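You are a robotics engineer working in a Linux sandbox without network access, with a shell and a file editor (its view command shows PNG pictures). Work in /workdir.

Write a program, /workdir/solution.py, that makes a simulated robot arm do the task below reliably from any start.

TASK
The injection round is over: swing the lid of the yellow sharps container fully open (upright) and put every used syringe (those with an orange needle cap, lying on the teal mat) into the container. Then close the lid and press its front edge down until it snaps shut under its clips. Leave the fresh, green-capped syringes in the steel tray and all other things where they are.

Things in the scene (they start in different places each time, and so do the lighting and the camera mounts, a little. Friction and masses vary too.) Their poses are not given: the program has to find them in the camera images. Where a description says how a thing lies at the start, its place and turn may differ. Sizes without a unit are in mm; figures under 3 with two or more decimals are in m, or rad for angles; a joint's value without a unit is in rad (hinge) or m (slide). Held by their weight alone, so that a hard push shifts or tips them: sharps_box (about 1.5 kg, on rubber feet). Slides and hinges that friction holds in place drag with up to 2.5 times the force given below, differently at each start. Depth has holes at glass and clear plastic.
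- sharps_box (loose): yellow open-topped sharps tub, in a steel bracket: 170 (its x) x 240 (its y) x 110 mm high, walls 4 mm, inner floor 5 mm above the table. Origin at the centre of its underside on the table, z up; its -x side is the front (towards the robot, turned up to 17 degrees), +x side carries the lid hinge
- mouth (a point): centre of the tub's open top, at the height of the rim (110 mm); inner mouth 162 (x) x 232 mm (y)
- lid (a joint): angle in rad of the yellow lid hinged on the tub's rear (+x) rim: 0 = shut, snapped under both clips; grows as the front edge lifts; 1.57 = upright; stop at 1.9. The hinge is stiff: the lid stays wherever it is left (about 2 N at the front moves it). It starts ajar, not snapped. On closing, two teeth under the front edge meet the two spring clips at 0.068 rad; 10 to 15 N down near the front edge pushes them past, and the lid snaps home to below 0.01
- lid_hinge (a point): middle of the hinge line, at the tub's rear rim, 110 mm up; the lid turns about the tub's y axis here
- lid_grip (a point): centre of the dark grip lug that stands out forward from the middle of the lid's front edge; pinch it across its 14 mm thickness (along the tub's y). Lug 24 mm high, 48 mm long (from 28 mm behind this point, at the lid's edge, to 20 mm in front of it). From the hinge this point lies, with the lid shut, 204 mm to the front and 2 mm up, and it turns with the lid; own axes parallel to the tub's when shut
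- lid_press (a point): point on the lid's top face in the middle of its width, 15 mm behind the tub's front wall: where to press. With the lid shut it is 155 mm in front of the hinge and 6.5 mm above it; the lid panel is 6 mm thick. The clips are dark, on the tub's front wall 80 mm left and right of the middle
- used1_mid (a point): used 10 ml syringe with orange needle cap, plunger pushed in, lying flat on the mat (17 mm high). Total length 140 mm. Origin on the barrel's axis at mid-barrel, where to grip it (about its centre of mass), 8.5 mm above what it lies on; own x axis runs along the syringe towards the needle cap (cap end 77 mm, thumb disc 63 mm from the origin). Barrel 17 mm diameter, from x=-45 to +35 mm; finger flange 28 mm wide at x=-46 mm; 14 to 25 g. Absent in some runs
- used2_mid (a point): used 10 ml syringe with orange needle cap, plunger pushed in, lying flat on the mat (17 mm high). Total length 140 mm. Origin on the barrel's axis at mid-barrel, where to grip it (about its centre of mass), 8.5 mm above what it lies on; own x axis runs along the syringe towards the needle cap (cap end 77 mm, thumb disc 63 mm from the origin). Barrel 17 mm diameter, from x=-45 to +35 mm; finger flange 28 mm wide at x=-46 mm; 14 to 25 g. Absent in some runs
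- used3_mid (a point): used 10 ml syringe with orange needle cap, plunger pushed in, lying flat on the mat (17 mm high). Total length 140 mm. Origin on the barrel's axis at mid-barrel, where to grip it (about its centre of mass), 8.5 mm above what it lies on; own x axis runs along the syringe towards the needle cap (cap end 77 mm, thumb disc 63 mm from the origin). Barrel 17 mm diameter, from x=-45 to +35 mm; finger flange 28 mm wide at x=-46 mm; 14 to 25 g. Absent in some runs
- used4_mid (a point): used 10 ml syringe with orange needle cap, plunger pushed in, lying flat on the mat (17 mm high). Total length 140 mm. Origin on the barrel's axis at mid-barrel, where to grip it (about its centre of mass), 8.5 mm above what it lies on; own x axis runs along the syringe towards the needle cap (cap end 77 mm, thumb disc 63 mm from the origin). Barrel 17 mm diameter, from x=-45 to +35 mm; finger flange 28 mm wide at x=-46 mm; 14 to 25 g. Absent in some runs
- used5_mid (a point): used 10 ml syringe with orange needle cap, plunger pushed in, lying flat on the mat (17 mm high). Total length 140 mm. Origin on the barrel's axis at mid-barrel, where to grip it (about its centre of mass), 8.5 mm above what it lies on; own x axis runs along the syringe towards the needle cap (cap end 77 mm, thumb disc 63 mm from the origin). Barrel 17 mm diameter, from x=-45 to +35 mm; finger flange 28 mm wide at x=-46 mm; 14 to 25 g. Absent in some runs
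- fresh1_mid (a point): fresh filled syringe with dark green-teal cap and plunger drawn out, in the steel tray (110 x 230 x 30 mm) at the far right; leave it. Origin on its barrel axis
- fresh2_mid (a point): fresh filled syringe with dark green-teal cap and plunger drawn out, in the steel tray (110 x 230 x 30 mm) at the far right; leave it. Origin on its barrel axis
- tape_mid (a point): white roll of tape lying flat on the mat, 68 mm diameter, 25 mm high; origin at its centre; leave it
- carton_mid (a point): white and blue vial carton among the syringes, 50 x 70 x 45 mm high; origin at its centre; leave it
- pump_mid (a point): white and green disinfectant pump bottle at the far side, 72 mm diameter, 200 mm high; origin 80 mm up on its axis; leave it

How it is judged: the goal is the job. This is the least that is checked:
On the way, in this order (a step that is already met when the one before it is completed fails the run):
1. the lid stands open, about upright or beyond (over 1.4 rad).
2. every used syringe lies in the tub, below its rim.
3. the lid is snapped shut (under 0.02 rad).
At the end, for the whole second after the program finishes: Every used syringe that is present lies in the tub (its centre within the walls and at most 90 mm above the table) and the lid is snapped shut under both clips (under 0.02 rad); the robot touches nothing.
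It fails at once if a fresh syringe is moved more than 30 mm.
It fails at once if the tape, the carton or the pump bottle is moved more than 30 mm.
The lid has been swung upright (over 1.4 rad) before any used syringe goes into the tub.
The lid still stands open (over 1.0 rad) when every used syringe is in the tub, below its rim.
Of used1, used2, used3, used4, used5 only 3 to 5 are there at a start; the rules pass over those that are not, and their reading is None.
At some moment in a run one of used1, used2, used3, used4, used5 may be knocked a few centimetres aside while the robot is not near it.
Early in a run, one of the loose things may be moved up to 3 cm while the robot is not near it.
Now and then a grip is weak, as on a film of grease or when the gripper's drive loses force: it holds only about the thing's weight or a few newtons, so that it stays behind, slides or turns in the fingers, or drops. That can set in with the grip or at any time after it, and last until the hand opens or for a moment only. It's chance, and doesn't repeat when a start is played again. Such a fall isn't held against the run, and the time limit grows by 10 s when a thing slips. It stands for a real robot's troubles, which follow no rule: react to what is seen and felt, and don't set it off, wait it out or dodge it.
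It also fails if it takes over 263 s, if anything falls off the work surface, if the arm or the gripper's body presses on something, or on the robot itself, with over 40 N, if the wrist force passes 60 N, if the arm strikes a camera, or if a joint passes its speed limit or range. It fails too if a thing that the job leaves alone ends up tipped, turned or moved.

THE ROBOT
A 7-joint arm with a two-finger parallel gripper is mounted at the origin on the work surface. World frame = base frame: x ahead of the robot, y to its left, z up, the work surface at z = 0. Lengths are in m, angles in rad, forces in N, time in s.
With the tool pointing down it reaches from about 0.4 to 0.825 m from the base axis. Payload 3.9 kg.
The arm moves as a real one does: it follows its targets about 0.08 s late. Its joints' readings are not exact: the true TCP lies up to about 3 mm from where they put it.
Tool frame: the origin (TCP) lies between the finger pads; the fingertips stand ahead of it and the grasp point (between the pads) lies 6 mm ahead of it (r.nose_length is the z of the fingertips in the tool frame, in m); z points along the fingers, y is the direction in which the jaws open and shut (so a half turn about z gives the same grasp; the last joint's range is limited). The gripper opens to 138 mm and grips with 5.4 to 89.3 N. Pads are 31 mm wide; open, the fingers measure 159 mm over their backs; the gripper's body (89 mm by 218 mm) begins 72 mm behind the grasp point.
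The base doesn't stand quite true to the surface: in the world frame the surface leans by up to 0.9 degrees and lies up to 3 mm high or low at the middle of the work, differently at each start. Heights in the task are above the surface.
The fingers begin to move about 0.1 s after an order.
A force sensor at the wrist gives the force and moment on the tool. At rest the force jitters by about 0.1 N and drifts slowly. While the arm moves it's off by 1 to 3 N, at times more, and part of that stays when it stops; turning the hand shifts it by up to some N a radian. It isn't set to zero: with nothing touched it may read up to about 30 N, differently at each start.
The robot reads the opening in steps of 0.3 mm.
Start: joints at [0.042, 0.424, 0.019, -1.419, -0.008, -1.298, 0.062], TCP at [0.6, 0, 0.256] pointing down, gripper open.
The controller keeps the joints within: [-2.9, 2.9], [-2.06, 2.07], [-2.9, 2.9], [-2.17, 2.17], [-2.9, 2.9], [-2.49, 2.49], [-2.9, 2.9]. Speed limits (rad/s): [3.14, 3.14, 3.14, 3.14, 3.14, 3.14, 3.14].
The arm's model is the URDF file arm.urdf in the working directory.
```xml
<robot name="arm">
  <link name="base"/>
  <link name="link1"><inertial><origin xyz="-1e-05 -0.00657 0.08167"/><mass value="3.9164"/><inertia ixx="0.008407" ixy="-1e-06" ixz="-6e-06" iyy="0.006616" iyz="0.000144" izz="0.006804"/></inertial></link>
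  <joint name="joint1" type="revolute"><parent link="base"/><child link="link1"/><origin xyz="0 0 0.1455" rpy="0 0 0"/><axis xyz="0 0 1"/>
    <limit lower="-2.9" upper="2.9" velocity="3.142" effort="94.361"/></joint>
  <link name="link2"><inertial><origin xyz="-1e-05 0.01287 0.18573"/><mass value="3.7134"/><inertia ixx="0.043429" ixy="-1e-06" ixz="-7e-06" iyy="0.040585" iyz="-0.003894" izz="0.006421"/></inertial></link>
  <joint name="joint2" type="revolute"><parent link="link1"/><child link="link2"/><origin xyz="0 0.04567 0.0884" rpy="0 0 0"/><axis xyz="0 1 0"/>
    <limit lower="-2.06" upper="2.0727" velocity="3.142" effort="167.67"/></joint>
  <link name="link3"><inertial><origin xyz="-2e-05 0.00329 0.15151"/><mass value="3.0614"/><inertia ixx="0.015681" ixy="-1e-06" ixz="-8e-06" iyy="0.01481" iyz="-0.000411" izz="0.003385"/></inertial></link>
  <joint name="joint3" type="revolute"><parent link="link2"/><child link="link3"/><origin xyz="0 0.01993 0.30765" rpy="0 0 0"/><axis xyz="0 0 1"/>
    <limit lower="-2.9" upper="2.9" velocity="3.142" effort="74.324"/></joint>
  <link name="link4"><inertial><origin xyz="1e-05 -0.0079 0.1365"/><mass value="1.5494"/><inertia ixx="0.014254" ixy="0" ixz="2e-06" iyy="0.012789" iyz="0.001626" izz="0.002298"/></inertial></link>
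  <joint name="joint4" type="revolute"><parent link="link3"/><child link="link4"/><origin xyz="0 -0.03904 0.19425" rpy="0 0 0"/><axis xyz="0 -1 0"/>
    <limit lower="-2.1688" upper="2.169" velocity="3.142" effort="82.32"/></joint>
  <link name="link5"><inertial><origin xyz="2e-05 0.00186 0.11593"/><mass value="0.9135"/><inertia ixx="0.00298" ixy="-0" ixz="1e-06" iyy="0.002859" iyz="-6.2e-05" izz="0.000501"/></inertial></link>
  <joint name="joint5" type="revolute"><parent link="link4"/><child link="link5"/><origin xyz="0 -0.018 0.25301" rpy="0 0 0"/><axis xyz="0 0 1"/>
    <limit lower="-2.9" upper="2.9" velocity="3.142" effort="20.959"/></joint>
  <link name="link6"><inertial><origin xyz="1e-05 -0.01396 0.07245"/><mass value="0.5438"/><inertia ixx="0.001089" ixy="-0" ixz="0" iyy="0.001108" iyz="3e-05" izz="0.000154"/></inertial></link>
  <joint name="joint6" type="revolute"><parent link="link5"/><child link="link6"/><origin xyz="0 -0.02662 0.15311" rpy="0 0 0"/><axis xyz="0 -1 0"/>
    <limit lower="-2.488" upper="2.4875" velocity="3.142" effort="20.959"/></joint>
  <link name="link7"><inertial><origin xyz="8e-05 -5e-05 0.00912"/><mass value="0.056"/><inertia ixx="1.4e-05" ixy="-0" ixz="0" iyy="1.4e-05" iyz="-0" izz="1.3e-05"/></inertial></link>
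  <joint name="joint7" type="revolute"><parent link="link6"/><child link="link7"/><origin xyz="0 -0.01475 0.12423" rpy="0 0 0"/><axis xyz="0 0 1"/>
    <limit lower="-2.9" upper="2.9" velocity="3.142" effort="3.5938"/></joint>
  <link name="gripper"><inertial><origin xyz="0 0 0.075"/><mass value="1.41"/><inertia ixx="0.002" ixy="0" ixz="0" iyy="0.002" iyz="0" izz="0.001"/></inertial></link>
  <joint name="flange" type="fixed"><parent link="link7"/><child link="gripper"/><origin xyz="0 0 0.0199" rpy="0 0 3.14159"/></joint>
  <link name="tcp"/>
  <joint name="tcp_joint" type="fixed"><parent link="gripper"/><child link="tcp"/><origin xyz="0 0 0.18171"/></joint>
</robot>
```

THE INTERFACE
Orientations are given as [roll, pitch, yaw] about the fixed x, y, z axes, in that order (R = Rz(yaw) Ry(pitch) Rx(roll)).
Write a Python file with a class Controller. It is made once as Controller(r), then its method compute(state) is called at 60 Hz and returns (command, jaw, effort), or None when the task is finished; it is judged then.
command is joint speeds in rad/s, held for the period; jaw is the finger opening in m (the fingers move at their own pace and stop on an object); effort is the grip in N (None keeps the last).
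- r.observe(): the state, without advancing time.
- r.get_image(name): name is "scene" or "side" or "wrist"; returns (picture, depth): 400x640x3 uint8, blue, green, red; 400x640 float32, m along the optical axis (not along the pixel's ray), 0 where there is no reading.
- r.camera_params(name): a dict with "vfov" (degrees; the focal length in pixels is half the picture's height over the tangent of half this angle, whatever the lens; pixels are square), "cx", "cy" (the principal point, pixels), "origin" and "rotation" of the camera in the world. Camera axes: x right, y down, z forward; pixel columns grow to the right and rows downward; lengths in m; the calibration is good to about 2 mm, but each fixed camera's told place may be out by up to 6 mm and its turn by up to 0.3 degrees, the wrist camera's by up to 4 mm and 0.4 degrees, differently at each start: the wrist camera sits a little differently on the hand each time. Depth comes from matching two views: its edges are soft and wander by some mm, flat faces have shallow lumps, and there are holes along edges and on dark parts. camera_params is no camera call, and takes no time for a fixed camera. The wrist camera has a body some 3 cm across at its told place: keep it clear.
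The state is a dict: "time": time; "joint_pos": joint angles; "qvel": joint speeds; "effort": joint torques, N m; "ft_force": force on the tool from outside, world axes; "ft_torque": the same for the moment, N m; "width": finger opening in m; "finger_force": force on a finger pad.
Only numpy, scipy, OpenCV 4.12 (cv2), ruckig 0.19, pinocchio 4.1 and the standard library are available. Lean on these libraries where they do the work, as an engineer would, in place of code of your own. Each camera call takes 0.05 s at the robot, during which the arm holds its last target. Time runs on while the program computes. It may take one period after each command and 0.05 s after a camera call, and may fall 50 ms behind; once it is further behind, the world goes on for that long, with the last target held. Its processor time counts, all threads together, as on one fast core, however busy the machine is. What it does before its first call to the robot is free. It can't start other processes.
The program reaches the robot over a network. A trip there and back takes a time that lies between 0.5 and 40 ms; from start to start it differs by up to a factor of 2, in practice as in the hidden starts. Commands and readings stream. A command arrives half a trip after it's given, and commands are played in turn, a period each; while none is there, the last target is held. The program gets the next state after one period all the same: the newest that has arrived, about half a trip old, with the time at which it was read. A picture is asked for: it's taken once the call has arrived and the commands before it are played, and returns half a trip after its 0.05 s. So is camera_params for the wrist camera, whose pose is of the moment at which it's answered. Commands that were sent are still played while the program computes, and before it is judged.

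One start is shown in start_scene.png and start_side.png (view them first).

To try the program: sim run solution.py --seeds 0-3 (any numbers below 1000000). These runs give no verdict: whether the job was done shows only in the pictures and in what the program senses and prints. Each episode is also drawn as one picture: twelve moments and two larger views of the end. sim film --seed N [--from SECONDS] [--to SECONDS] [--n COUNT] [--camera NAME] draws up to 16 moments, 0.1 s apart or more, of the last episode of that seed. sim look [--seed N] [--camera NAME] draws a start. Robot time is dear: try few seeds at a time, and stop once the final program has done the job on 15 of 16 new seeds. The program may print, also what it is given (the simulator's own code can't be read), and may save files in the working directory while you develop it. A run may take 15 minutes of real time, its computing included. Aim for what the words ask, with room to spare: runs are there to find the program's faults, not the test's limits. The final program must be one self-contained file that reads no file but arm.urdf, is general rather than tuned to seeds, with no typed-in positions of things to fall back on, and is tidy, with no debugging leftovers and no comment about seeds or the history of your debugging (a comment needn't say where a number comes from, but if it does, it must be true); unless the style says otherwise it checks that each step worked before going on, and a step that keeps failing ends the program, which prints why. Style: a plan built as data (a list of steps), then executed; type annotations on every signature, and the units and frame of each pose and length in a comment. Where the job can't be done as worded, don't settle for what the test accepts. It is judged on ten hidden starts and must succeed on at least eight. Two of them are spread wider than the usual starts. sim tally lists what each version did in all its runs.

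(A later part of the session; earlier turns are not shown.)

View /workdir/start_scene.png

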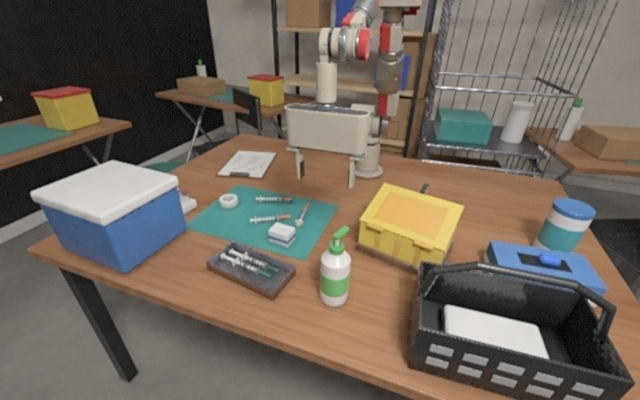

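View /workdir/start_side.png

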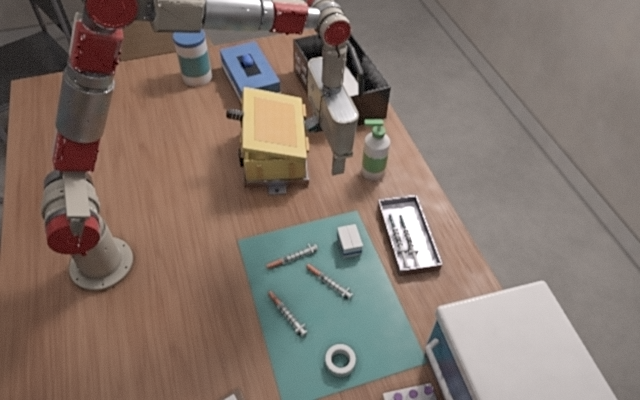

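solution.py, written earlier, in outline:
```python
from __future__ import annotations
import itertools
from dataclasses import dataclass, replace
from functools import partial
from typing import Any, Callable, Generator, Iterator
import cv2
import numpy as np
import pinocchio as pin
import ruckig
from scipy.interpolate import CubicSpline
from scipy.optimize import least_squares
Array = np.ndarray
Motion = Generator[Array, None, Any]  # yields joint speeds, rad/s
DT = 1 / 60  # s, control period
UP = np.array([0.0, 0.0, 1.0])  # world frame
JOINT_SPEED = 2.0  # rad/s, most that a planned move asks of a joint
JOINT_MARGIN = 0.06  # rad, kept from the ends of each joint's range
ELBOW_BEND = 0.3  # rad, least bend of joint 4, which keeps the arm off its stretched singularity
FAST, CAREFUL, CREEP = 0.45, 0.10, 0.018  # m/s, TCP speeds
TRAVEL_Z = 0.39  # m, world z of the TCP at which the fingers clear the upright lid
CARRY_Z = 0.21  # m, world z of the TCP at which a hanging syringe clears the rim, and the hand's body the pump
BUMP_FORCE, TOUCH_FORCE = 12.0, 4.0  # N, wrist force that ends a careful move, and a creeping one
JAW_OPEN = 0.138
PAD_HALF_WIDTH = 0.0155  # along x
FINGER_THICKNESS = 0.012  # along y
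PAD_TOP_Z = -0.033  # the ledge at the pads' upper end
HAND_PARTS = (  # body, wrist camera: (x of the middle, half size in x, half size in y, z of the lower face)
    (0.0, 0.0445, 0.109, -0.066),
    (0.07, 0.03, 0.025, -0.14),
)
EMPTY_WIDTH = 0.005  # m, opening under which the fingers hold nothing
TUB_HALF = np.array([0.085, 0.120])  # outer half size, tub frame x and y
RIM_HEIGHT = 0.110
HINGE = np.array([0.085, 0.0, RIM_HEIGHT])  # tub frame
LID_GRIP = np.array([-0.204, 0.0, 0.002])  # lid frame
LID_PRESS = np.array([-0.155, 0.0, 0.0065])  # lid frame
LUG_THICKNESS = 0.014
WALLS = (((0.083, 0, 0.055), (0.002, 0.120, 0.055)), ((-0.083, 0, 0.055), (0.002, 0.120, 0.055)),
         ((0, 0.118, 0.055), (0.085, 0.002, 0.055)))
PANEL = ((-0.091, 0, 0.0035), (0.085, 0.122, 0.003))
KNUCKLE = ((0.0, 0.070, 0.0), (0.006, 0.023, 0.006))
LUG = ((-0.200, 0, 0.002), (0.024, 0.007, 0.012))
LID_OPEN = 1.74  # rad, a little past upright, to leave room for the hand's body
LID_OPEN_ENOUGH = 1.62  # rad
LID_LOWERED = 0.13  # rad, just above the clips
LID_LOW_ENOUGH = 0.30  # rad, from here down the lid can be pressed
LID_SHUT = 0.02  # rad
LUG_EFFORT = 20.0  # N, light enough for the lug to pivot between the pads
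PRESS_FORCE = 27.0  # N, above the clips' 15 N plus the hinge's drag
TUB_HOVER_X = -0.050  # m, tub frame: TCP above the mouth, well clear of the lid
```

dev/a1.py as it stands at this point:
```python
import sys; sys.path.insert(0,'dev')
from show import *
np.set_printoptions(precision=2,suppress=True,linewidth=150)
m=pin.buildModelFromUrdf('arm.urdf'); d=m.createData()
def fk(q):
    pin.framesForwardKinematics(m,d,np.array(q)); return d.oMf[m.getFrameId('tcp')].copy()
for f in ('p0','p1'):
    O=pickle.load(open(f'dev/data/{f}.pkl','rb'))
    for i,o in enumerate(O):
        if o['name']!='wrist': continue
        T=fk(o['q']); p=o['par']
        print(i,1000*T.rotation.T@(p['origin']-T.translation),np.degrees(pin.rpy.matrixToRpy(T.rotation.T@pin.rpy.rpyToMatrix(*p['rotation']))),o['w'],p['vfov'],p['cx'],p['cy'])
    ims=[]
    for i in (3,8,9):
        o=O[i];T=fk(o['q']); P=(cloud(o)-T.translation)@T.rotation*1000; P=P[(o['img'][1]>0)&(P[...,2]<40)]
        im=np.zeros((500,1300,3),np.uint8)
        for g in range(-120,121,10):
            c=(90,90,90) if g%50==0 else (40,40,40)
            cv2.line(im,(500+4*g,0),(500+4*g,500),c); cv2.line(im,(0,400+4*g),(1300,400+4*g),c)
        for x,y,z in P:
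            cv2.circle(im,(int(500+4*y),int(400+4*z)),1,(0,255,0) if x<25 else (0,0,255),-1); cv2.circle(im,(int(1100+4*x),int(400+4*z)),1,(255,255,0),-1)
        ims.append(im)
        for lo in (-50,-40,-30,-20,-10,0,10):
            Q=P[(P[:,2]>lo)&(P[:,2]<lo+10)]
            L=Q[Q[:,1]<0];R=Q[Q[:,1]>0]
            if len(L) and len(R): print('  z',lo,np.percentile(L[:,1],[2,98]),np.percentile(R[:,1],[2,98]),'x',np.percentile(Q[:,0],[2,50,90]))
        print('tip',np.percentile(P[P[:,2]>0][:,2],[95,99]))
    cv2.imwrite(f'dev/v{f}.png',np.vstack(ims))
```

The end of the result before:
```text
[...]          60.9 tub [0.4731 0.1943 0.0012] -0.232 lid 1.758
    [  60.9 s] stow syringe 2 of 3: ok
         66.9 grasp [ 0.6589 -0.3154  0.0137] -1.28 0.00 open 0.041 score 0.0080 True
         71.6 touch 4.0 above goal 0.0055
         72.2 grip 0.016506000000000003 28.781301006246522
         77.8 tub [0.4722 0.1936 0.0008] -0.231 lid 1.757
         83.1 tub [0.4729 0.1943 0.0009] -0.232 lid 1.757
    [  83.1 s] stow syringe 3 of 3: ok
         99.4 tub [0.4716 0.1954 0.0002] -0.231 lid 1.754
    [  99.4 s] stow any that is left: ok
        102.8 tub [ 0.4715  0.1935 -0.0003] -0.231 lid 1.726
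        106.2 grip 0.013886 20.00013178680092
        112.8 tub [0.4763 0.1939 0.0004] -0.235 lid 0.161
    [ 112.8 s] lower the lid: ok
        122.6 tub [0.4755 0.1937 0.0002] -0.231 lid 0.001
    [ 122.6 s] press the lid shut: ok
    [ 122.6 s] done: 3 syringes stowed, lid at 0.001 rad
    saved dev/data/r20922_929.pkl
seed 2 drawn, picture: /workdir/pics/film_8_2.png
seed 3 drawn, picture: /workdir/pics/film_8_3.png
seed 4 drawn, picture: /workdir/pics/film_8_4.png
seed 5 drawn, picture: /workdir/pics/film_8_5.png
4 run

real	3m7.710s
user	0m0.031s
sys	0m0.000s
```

```bash
cd /workdir; cat > dev/lg.py <<'E'
import sys,pickle,cv2,numpy as np
sys.path.insert(0,'.')
np.set_printoptions(precision=1,suppress=True,linewidth=170)
def load(f): return pickle.load(open(f,'rb'))
def trace(L,t0,t1,st=0.2):
    A=np.array(L['log']); i0=np.searchsorted(A[:,0],t0); f0=A[i0-5:i0,7:10].mean(0)
    for t in np.arange(t0,t1,st):
        a=A[np.searchsorted(A[:,0],t)]; print('%.1f'%t,a[1:4]*1e3,(a[4:7]-a[1:4])*1e3,'F',a[7:10]-f0,'w %.1f %.0f'%(a[10]*1e3,a[11]))
def img(v): return cv2.imdecode(v['img'][0],1),(cv2.imdecode(v['img'][1],-1)/1e4).astype(np.float32)
def at(L,t): return min((v for v in L['views'] if v['name']=='wrist'),key=lambda v:abs(v['t']-t))
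def view(v):
    import solution as S, pinocchio as pin
    return S.View(*img(v),v['par'],v['shift'],pin.SE3(v['tool']))
def sheet(vs,out='dev/v.png'):
    import solution as S
    ims=[]
    for v in vs:
        im=img(v)[0]; V=view(v)
        for s in S.find_syringes(V):
            l=S.in_frame(V.camera,np.array([s.at(S.TIP_X),s.mid,s.at(S.THUMB_X)]));p=np.rint(l[:,:2]/l[:,2:]*V.focal+V.centre).astype(int)
            cv2.line(im,p[0],p[2],(255,0,0));cv2.circle(im,p[1],3,(0,0,255))
        cv2.putText(im,'%.1f'%v['t'],(5,390),0,0.7,(0,255,255)); ims.append(im)
    if len(ims)%2: ims.append(ims[0]*0)
    cv2.imwrite(out,np.vstack([np.hstack(ims[i:i+2]) for i in range(0,len(ims),2)]))
E
python - <<'E'
import sys; sys.path.insert(0,'dev')
from lg import *
L=load('dev/data/r20965_168.pkl');trace(L,11.6,16.6,.25);print();trace(L,130.4,136,.25);print();trace(L,139.8,146,.2);print();trace(L,23.8,34,.2)
M=load('dev/data/r20944_2008.pkl');N=load('dev/data/r20965_5048.pkl')
sheet([at(L,5.8),at(L,18.5),at(L,102),at(L,124),at(M,67),at(M,75),at(N,95),at(N,127)])
E
```

View /workdir/dev/v.png

```text
11.6 [361.4 242.9 174.8] [-0.2 -0.5  0.5] F [-0.2  0.3  0.1] w 60.0 0
11.8 [361.4 242.9 174.7] [ 0.1 -0.3 -0.1] F [0.1 0.  1. ] w 60.0 0
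12.1 [361.4 242.9 174.7] [ 0.1 -0.3 -0.1] F [0.1 0.1 0.9] w 43.2 0
12.3 [361.4 242.9 174.7] [-0.2 -0.9 -0.1] F [-0.9 -0.4  1.3] w 13.9 20
12.6 [361.6 242.8 175.3] [-0.4 -0.9 -0.7] F [-0.7 -0.7  0.8] w 13.9 20
12.8 [364.4 242.2 183.4] [-3.1 -0.5 -8.1] F [ 3.1  2.3 -3.4] w 13.9 20
13.1 [372.7 240.4 202.2] [ -5.9  -0.7 -10.5] F [ 0.4  1.3 -3.8] w 13.9 20
13.3 [384.9 237.4 224.3] [-6.2 -0.7 -8.3] F [-0.4  0.3 -4. ] w 13.9 20
13.6 [399.8 233.6 244.6] [-6.7 -0.7 -6.8] F [-0.8 -2.2 -4.2] w 13.9 20
13.8 [417.5 229.  262.4] [-6.2 -0.3 -3.6] F [-0.2 -1.1 -5.2] w 13.9 20
14.1 [436.8 223.9 278.3] [-8.1  0.5 -4.5] F [-3.4 -3.  -1.4] w 13.9 20
14.3 [457.8 218.3 291.6] [-8.   1.3 -4.2] F [-4.2 -3.2 -1.1] w 13.9 20
14.6 [480.2 212.3 302.1] [-8.   1.5 -3.5] F [-3.9 -2.2 -1.7] w 13.9 20
14.8 [503.8 206.1 309.5] [-8.   1.4 -2.6] F [-3.6 -1.9 -2.8] w 13.9 20
15.1 [528.2 199.6 313.4] [-8.8  3.1 -1.6] F [-4.1 -0.9 -4.1] w 13.9 20
15.3 [552.9 193.5 313.9] [-8.9  5.   0.1] F [-3.7  2.4 -2. ] w 13.9 20
15.6 [574.4 188.3 312.4] [-6.   3.3  1.4] F [-2.7  3.2  0.7] w 13.9 20
15.8 [584.8 186.2 310.9] [-1.7  1.3  1.1] F [-1.9  4.7  2.9] w 13.9 20
16.1 [586.2 186.5 311. ] [0.2 0.2 0.5] F [-2.2  4.5  3.9] w 13.9 20
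16.4 [586.2 186.5 311. ] [0.3 0.2 0.5] F [-1.9  4.7  4.7] w 13.9 20
16.6 [586.2 186.5 311. ] [ 2.9 -7.2 -0. ] F [-0.2  0.1  1. ] w 47.7 0

130.4 [583.4 188.4 313.5] [-0.9  0.1  5.9] F [ 0.1  0.3 -0.4] w 60.0 0
130.7 [583.4 188.4 313.1] [-0.4  0.3  1. ] F [ 0.3  0.  -0.3] w 60.0 0
130.9 [583.4 188.4 313.1] [-0.1  0.   0.1] F [ 0.3  0.1 -0.2] w 56.9 0
131.2 [583.4 188.4 313.1] [-0.  -0.6 -0.1] F [-0.5  0.5  0.1] w 13.9 20
131.4 [583.3 188.5 313.1] [ 0.  -0.6 -0.1] F [-0.2 -0.4 -0.3] w 13.9 20
131.7 [578.1 189.8 314.6] [ 5.3 -1.9 -1.8] F [ 1.6  0.  10. ] w 13.9 20
131.9 [561.2 194.5 317.8] [12.8 -4.5 -3.7] F [5.4 2.4 5.1] w 13.9 20
132.2 [537.  200.9 317.9] [11.5 -4.3 -2.5] F [4.  0.9 0.7] w 13.9 20
132.4 [512.6 207.1 314.1] [ 8.9 -3.7 -0.1] F [ 3.8  0.5 -3.4] w 13.9 20
132.7 [489.  213.2 306.9] [ 8.6 -3.6  2.6] F [ 4.5  0.9 -2.8] w 13.9 20
132.9 [466.3 219.  296.7] [ 7.8 -3.2  3.8] F [ 4.3 -0.6 -2.6] w 13.9 20
133.2 [444.9 224.4 283.9] [ 7.3 -3.   5.3] F [ 3.  -0.9  0.8] w 13.9 20
133.4 [425.1 229.3 268.7] [ 5.9 -2.3  6. ] F [ 1.  -2.   3.8] w 13.9 20
133.7 [407.2 233.7 251.1] [ 4.7 -1.7  6.2] F [ 0.  -2.1  4. ] w 13.9 20
133.9 [391.6 237.5 231.3] [ 3.8 -1.1  6.6] F [ 0.3 -1.6  2.9] w 13.9 20
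134.2 [378.5 240.7 209.6] [ 3.2 -0.7  7.6] F [-0.1 -1.5  2.7] w 13.9 20
134.4 [368.3 243.3 186.5] [ 2.9 -0.5  9.9] F [ 0.  -1.1  2.8] w 13.9 20
134.7 [361.1 245.1 162.8] [1.1 0.3 8.2] F [-0.6 -0.8  2.7] w 13.9 20
134.9 [357.8 246.  146.6] [-0.4  0.8  4. ] F [-0.7 -0.6  2. ] w 13.9 20
135.2 [357.2 246.1 142.1] [-1.1  1.   0.4] F [-0.5 -0.9  2.2] w 13.9 20
135.4 [357.1 246.1 142.1] [-1.1  1.1 -0. ] F [-0.5 -0.9  2.6] w 13.9 20
135.7 [357.1 246.1 142.1] [-0.9  0.5 -0.3] F [ 0.3 -0.1 -0.9] w 19.9 0
135.9 [357.1 246.1 142.2] [-0.1 -0.1 -0.5] F [ 0.2  0.2 -0.4] w 59.2 0

139.8 [406.8 233.7 174.8] [0.  2.7 0.9] F [0.2 0.1 0.1] w 0.5 0
140.0 [406.8 233.7 174.8] [-0.7  2.   0.2] F [ 0.2 -0.1 -0. ] w 0.5 0
140.2 [406.8 233.7 174.8] [-0.1  0.  -0.1] F [ 0.2  0.1 -0. ] w 0.5 0
140.4 [406.8 233.7 172.7] [ 0.1 -0.6  1.7] F [0.1 0.  0.6] w 0.5 0
140.6 [406.8 233.7 168.9] [ 0.  -0.6  1.5] F [0.1 0.1 0.1] w 0.5 0
140.8 [406.8 233.7 165.2] [ 0.1 -0.8  1.4] F [-0.4  0.1  0.2] w 0.5 0
141.0 [406.8 233.7 161.5] [ 0.1 -0.8  1.4] F [ 0.1 -0.1  0.2] w 0.5 0
141.2 [406.8 233.7 157.7] [ 0.  -0.7  1.4] F [ 0.4  0.3 -0.1] w 0.5 0
141.4 [406.8 233.7 154.1] [-0.2 -0.7  1.6] F [-0.2  0.4  1.6] w 0.5 1
141.6 [406.8 233.7 150.7] [-0.5 -0.7  1.2] F [-0.7  0.8  1.9] w 0.5 1
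141.8 [406.8 233.7 149.3] [-0.5 -1.   0.4] F [-0.9  0.8  2. ] w 0.5 1
142.0 [406.8 233.7 147.9] [-0.5 -1.   0.4] F [-1.   0.5  2. ] w 0.5 1
142.2 [406.8 233.7 146.5] [-0.5 -1.   0.3] F [-1.2  0.5  2.1] w 0.5 1
142.4 [406.8 233.7 145.1] [ 0.1 -1.2  0.4] F [-1.2  0.6  2. ] w 0.5 1
142.6 [406.8 233.7 143.7] [-0.  -1.2  0.7] F [-2.2  0.3  5.2] w 0.5 2
142.8 [406.8 233.7 142.3] [-0.1 -1.1  1. ] F [-2.8  0.6  7. ] w 0.5 3
143.0 [406.8 233.7 140.9] [-0.2 -1.1  0.9] F [-3.2  0.7  6.5] w 0.5 3
143.2 [406.8 233.7 139.5] [-0.3 -1.1  0.5] F [-3.1  1.1  3.5] w 0.5 2
143.4 [406.8 233.7 138.1] [ 0.7 -1.3  0.2] F [-0.5  0.3  0.7] w 0.5 0
143.6 [406.8 233.7 136.7] [ 0.7 -1.3  0.3] F [0.  0.1 0.2] w 0.5 0
143.8 [406.8 233.7 135.3] [ 0.6 -1.4  0.4] F [-0.2  0.1  0.4] w 0.5 0
144.0 [406.8 233.7 133.9] [ 0.5 -1.3  0.7] F [-0.2 -0.3  1.8] w 0.5 1
144.2 [406.8 233.7 132.5] [ 0.4 -1.3  1.4] F [-1.6 -0.9  8.7] w 0.5 4
144.4 [406.8 233.7 131.1] [ 0.5 -1.3  2.6] F [-3.5 -1.8 16.2] w 0.5 8
144.6 [406.8 233.7 130.2] [ 0.5 -1.2  3.4] F [-5.  -2.4 22.4] w 0.5 11
144.8 [406.8 233.7 129.8] [ 0.5 -1.2  3.7] F [-5.6 -2.7 25.1] w 0.5 13
145.0 [406.8 233.7 130. ] [ 0.5 -1.2  3.5] F [-5.9 -2.8 26. ] w 0.5 13
145.2 [406.8 233.7 141.1] [ 0.4 -1.3 -7.4] F [-0.1 -0.3 15.3] w 0.5 8
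145.4 [406.8 233.7 161. ] [ -4.1  -4.5 -14.8] F [-0.4 -0.7  0.4] w 0.5 0
145.6 [406.8 233.7 174.1] [ 0.2 -0.8 -5.7] F [ 0.1 -0.   1.1] w 0.5 0
145.8 [406.8 233.7 175.3] [-0.  -0.9 -1.2] F [0.3 0.2 0.1] w 0.5 0

23.8 [ 418.4 -194.2  154.4] [ 0.   0.2 -0.2] F [-0.2 -0.2 -0. ] w 137.6 0
24.0 [ 419.3 -192.8  155.1] [-0.6 -0.6 -0.9] F [-0.2 -0.4 -0.2] w 120.8 0
24.2 [ 420.  -191.8  155.7] [-0.8  0.7 -1.5] F [0.1 0.  0. ] w 67.9 0
24.4 [ 420.  -191.8  149.9] [-0.9  0.8  4.3] F [-0.8  0.1  0.8] w 41.7 0
24.6 [ 420.  -191.8  118.7] [ 4.  -0.8 17.3] F [ 0.2 -0.1 -0.1] w 41.1 0
24.8 [ 420.  -191.8   82.7] [ 1.6  0.9 14.8] F [ 0.2  0.4 -1.1] w 40.9 0
25.0 [ 420.  -191.8   70.8] [1.  0.9 2.4] F [-0.1  0.5 -1.2] w 40.9 0
25.2 [ 420.  -191.8   70.7] [1.  0.6 0.3] F [ 0.1 -0.  -0.2] w 40.9 0
25.4 [ 420.  -191.8   70.7] [0.6 0.7 0.1] F [-0.1  0.1 -0.3] w 40.9 0
25.6 [ 420.  -191.8   70.5] [0.5 0.7 0.2] F [-0.1  0.  -0.2] w 40.9 0
25.8 [ 420.  -191.8   60.8] [0.7 0.5 6.4] F [-0.1  0.1  0.7] w 40.9 0
26.0 [ 420.  -191.8   41.9] [0.2 0.7 7.4] F [ 0.1 -0.1 -0.2] w 40.9 0
26.2 [ 420.  -191.8   35.7] [-0.1  0.8  0.3] F [-0.3 -0.  -0.7] w 40.9 0
26.4 [ 420.  -191.8   35.7] [ 0.3  0.7 -0.3] F [-0.2 -0.  -0.3] w 40.9 0
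26.6 [ 420.  -191.8   35.3] [0.4 0.7 0.2] F [ 0.  -0.2 -0.2] w 40.9 0
26.8 [ 420.  -191.8   32. ] [1.4 0.5 1.7] F [-0.3 -0.5  0.1] w 40.9 0
27.0 [ 420.  -191.8   28.4] [0.6 0.7 1.4] F [-0.2  0.1 -0.3] w 40.9 0
27.2 [ 420.  -191.8   24.8] [0.4 0.7 1.4] F [ 0.3 -0.1 -0.4] w 40.9 0
27.4 [ 420.  -191.8   21.2] [0.4 0.8 1.4] F [-0.4 -0.1 -0.1] w 40.9 0
27.6 [ 420.  -191.8   17.6] [0.4 0.8 1.4] F [-0.3 -0.4 -0.3] w 40.9 0
27.8 [ 420.  -191.8   14. ] [0.4 0.7 1.4] F [-0.  -0.4 -0.2] w 40.9 0
28.0 [ 420.  -191.8   14.7] [0.4 0.8 0.3] F [-1.   1.2 16.3] w 41.1 8
28.2 [ 420.  -191.8   15.6] [ 0.4  0.7 -0.6] F [-1.1  1.1 16.3] w 41.1 8
28.4 [ 420.  -191.8   17.1] [ 0.3  0.7 -2.1] F [ 0.7  0.1 13.4] w 40.9 7
28.6 [ 420.  -191.8   17.1] [-0.8  3.7 -2.2] F [-0.2  8.4 17.6] w 20.2 9
28.8 [ 420.  -191.8   17.1] [-0.9  2.9 -2.2] F [-0.7  2.6 13.9] w 16.5 30
29.0 [ 420.  -191.8   24.1] [-1.   2.9 -9.1] F [ 0.8  1.4 -0.3] w 16.5 25
29.2 [ 420.  -191.8   43.4] [ -6.4   3.6 -13.2] F [-1.8 -0.7 -0.6] w 16.5 25
29.4 [ 420.  -191.8   55.2] [ 1.1  1.3 -3.9] F [ 0.1 -0.3  0.6] w 16.5 25
29.6 [ 420.  -191.8   56.4] [ 0.4  1.3 -1.2] F [-0.1 -0.1 -0.5] w 16.5 25
29.8 [ 420.  -191.8   74.6] [ -0.3   1.3 -12.3] F [-0.3 -0.2 -2.1] w 16.5 25
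30.0 [ 420.  -191.8  116.3] [ -0.1   0.6 -19.2] F [-0.1 -0.7 -1. ] w 16.5 25
30.2 [ 420.  -191.8  149.6] [  0.4   0.4 -10.9] F [-0.7  0.6  0.3] w 16.5 25
30.4 [ 420.  -191.8  155.7] [ 0.3  0.5 -0.3] F [-0.1  0.1  0.1] w 16.5 25
30.6 [ 420.  -191.8  160.1] [-0.3  0.7 -4.1] F [ 0.1 -0.  -1.2] w 16.5 25
30.8 [ 420.  -191.8  185. ] [ -0.2   0.6 -12.9] F [ 0.1 -0.4 -0.7] w 16.5 25
31.0 [ 420.  -191.8  207.4] [ 0.5  0.4 -7.1] F [-0.1 -0.5  0.6] w 16.5 25
31.2 [ 420.  -191.8  210. ] [ 0.3  0.5 -0.1] F [-0.1 -0.2 -0.2] w 16.5 25
31.4 [ 417.6 -183.   209.9] [ 2.6 -7.9  0.8] F [-0.4 -0.6 -0.8] w 16.5 25
31.6 [ 405.7 -140.2  209.5] [  4.2 -34.9   3.2] F [-1.1 -4.1 -0.6] w 16.5 25
31.8 [387.4 -74.  208.9] [ 10.  -36.2   3.6] F [ 0.5 -1.2  0.1] w 16.5 25
32.0 [371.6 -17.1 208.3] [  9.8 -20.6   4. ] F [-0.   6.1 -0.3] w 16.5 25
32.2 [365.6   4.5 208.1] [ 2.8 -5.3  3.9] F [-1.2  2.5 -0.2] w 16.5 25
32.4 [365.3   6.  208.1] [ 0.7 -0.2  1.8] F [-0.6  1.  -0.3] w 16.5 25
32.6 [368.6  19.  208.1] [ -2.6 -10.7   1.2] F [-0.7  0.9 -0.1] w 16.5 25
32.8 [381.1  68.6 208.2] [-11.  -33.1  -1.8] F [-0.2 -0.2 -0.5] w 16.5 25
33.0 [399.  139.5 208.4] [-10.6 -40.   -1.6] F [-0.4  1.6 -0.6] w 16.5 25
33.2 [413.9 198.4 208.5] [ -7.1 -21.4  -1.7] F [ 1.8  2.2 -1.1] w 16.5 25
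33.4 [419.5 220.7 208.6] [-4.  -3.6 -1.6] F [-1.4  4.7 -0.7] w 16.5 25
33.6 [419.8 222.  208.6] [-1.2  0.3 -0.6] F [-0.5  1.4 -0.2] w 16.5 25
33.8 [419.8 222.  208.6] [-0.7  0.6 -0.2] F [-0.5  1.4 -0.3] w 16.5 25
```

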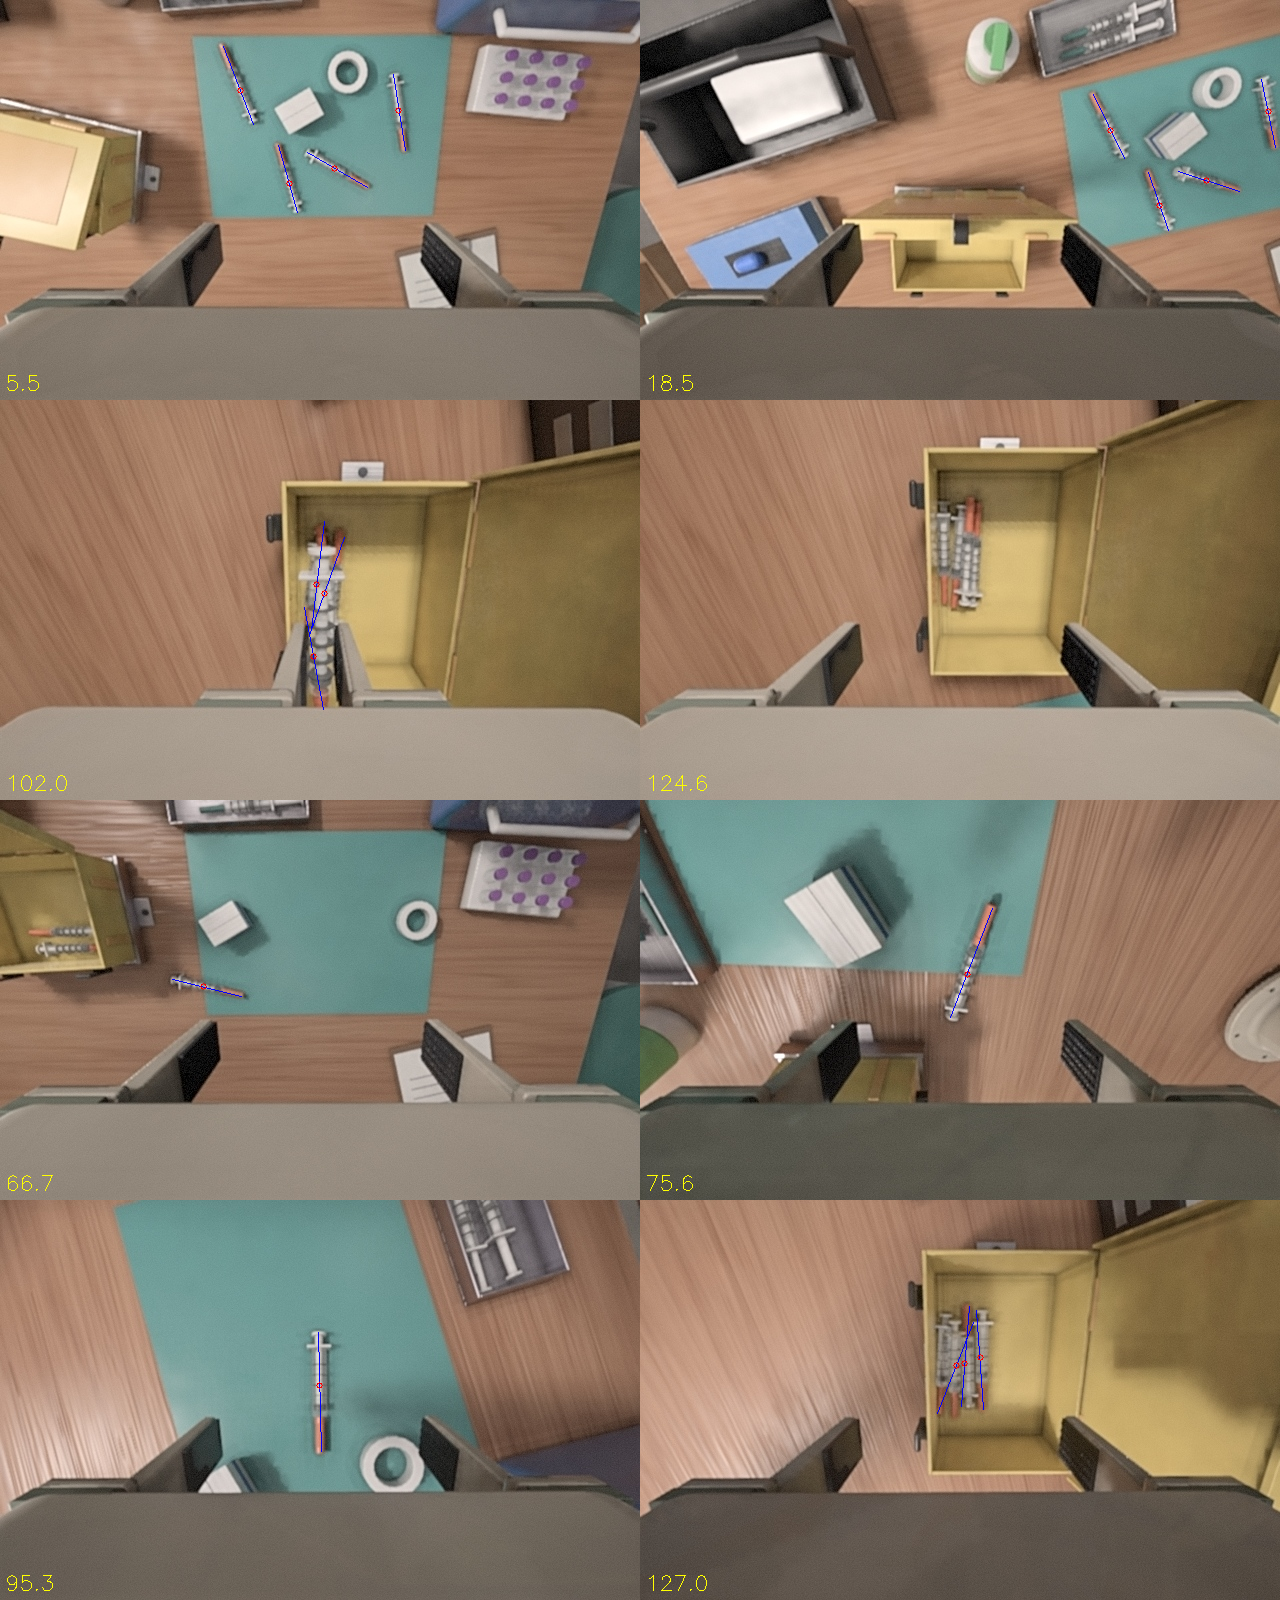

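```bash
cd /workdir; python - <<'E'
import sys; sys.path.insert(0,'dev')
from lg import *
import solution as S
from scipy.spatial import cKDTree
np.set_printoptions(precision=3)
rows=[]
for f in ('r20965_5048','r20944_2008','r20965_168'):
    L=load(f'dev/data/{f}.pkl'); row=[]
    for v in L['views'][4:7]:
        P=view(v).obstacles(.06); n=cKDTree(P).query_ball_point(P,0.012,return_length=True)
        im=np.zeros((450,600,3),np.uint8)
        for p,k in zip(P,n): cv2.circle(im,(int(300-450*p[1]),int(500-450*p[0])),2 if k<6 else 1,(0,0,255) if k<6 else (0,int(80+500*p[2]),0),-1)
        cv2.putText(im,v['name'],(5,20),0,.6,(255,255,255)); row.append(im)
    rows.append(np.hstack(row))
cv2.imwrite('dev/v.png',np.vstack(rows))
L=load('dev/data/r20965_5048.pkl')
for t in (92,95.3):
    v=at(L,t);V=view(v);s=S.find_syringes(V);s=[x for x in s if x.mid[1]<0][0];P=V.obstacles(.007);P=P[(np.hypot(*(P-s.mid)[:,:2].T)<.13)&(P[:,2]>.055)];print(v['t'],P)
arm=S.Arm({'joint_pos':[0.042, 0.424, 0.019, -1.419, -0.008, -1.298, 0.062]})
for z in (0.005,0.07,0.13,0.21,0.3,0.39,0.42):
    R=[r for r in np.arange(.2,.95,.005) if arm.reaches(S.Pose(np.array([r,0,z]),0.))];print(z,R[0],R[-1])
E
```

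View /workdir/dev/v.png

```text
92.5167 []
95.2583 []
0.005 0.45000000000000023 0.8900000000000006
0.07 0.4300000000000002 0.8800000000000006
0.13 0.4050000000000002 0.8700000000000006
0.21 0.34500000000000014 0.8450000000000006
0.3 0.24000000000000005 0.8050000000000006
0.39 0.2 0.7550000000000006
0.42 0.2 0.7350000000000005
```

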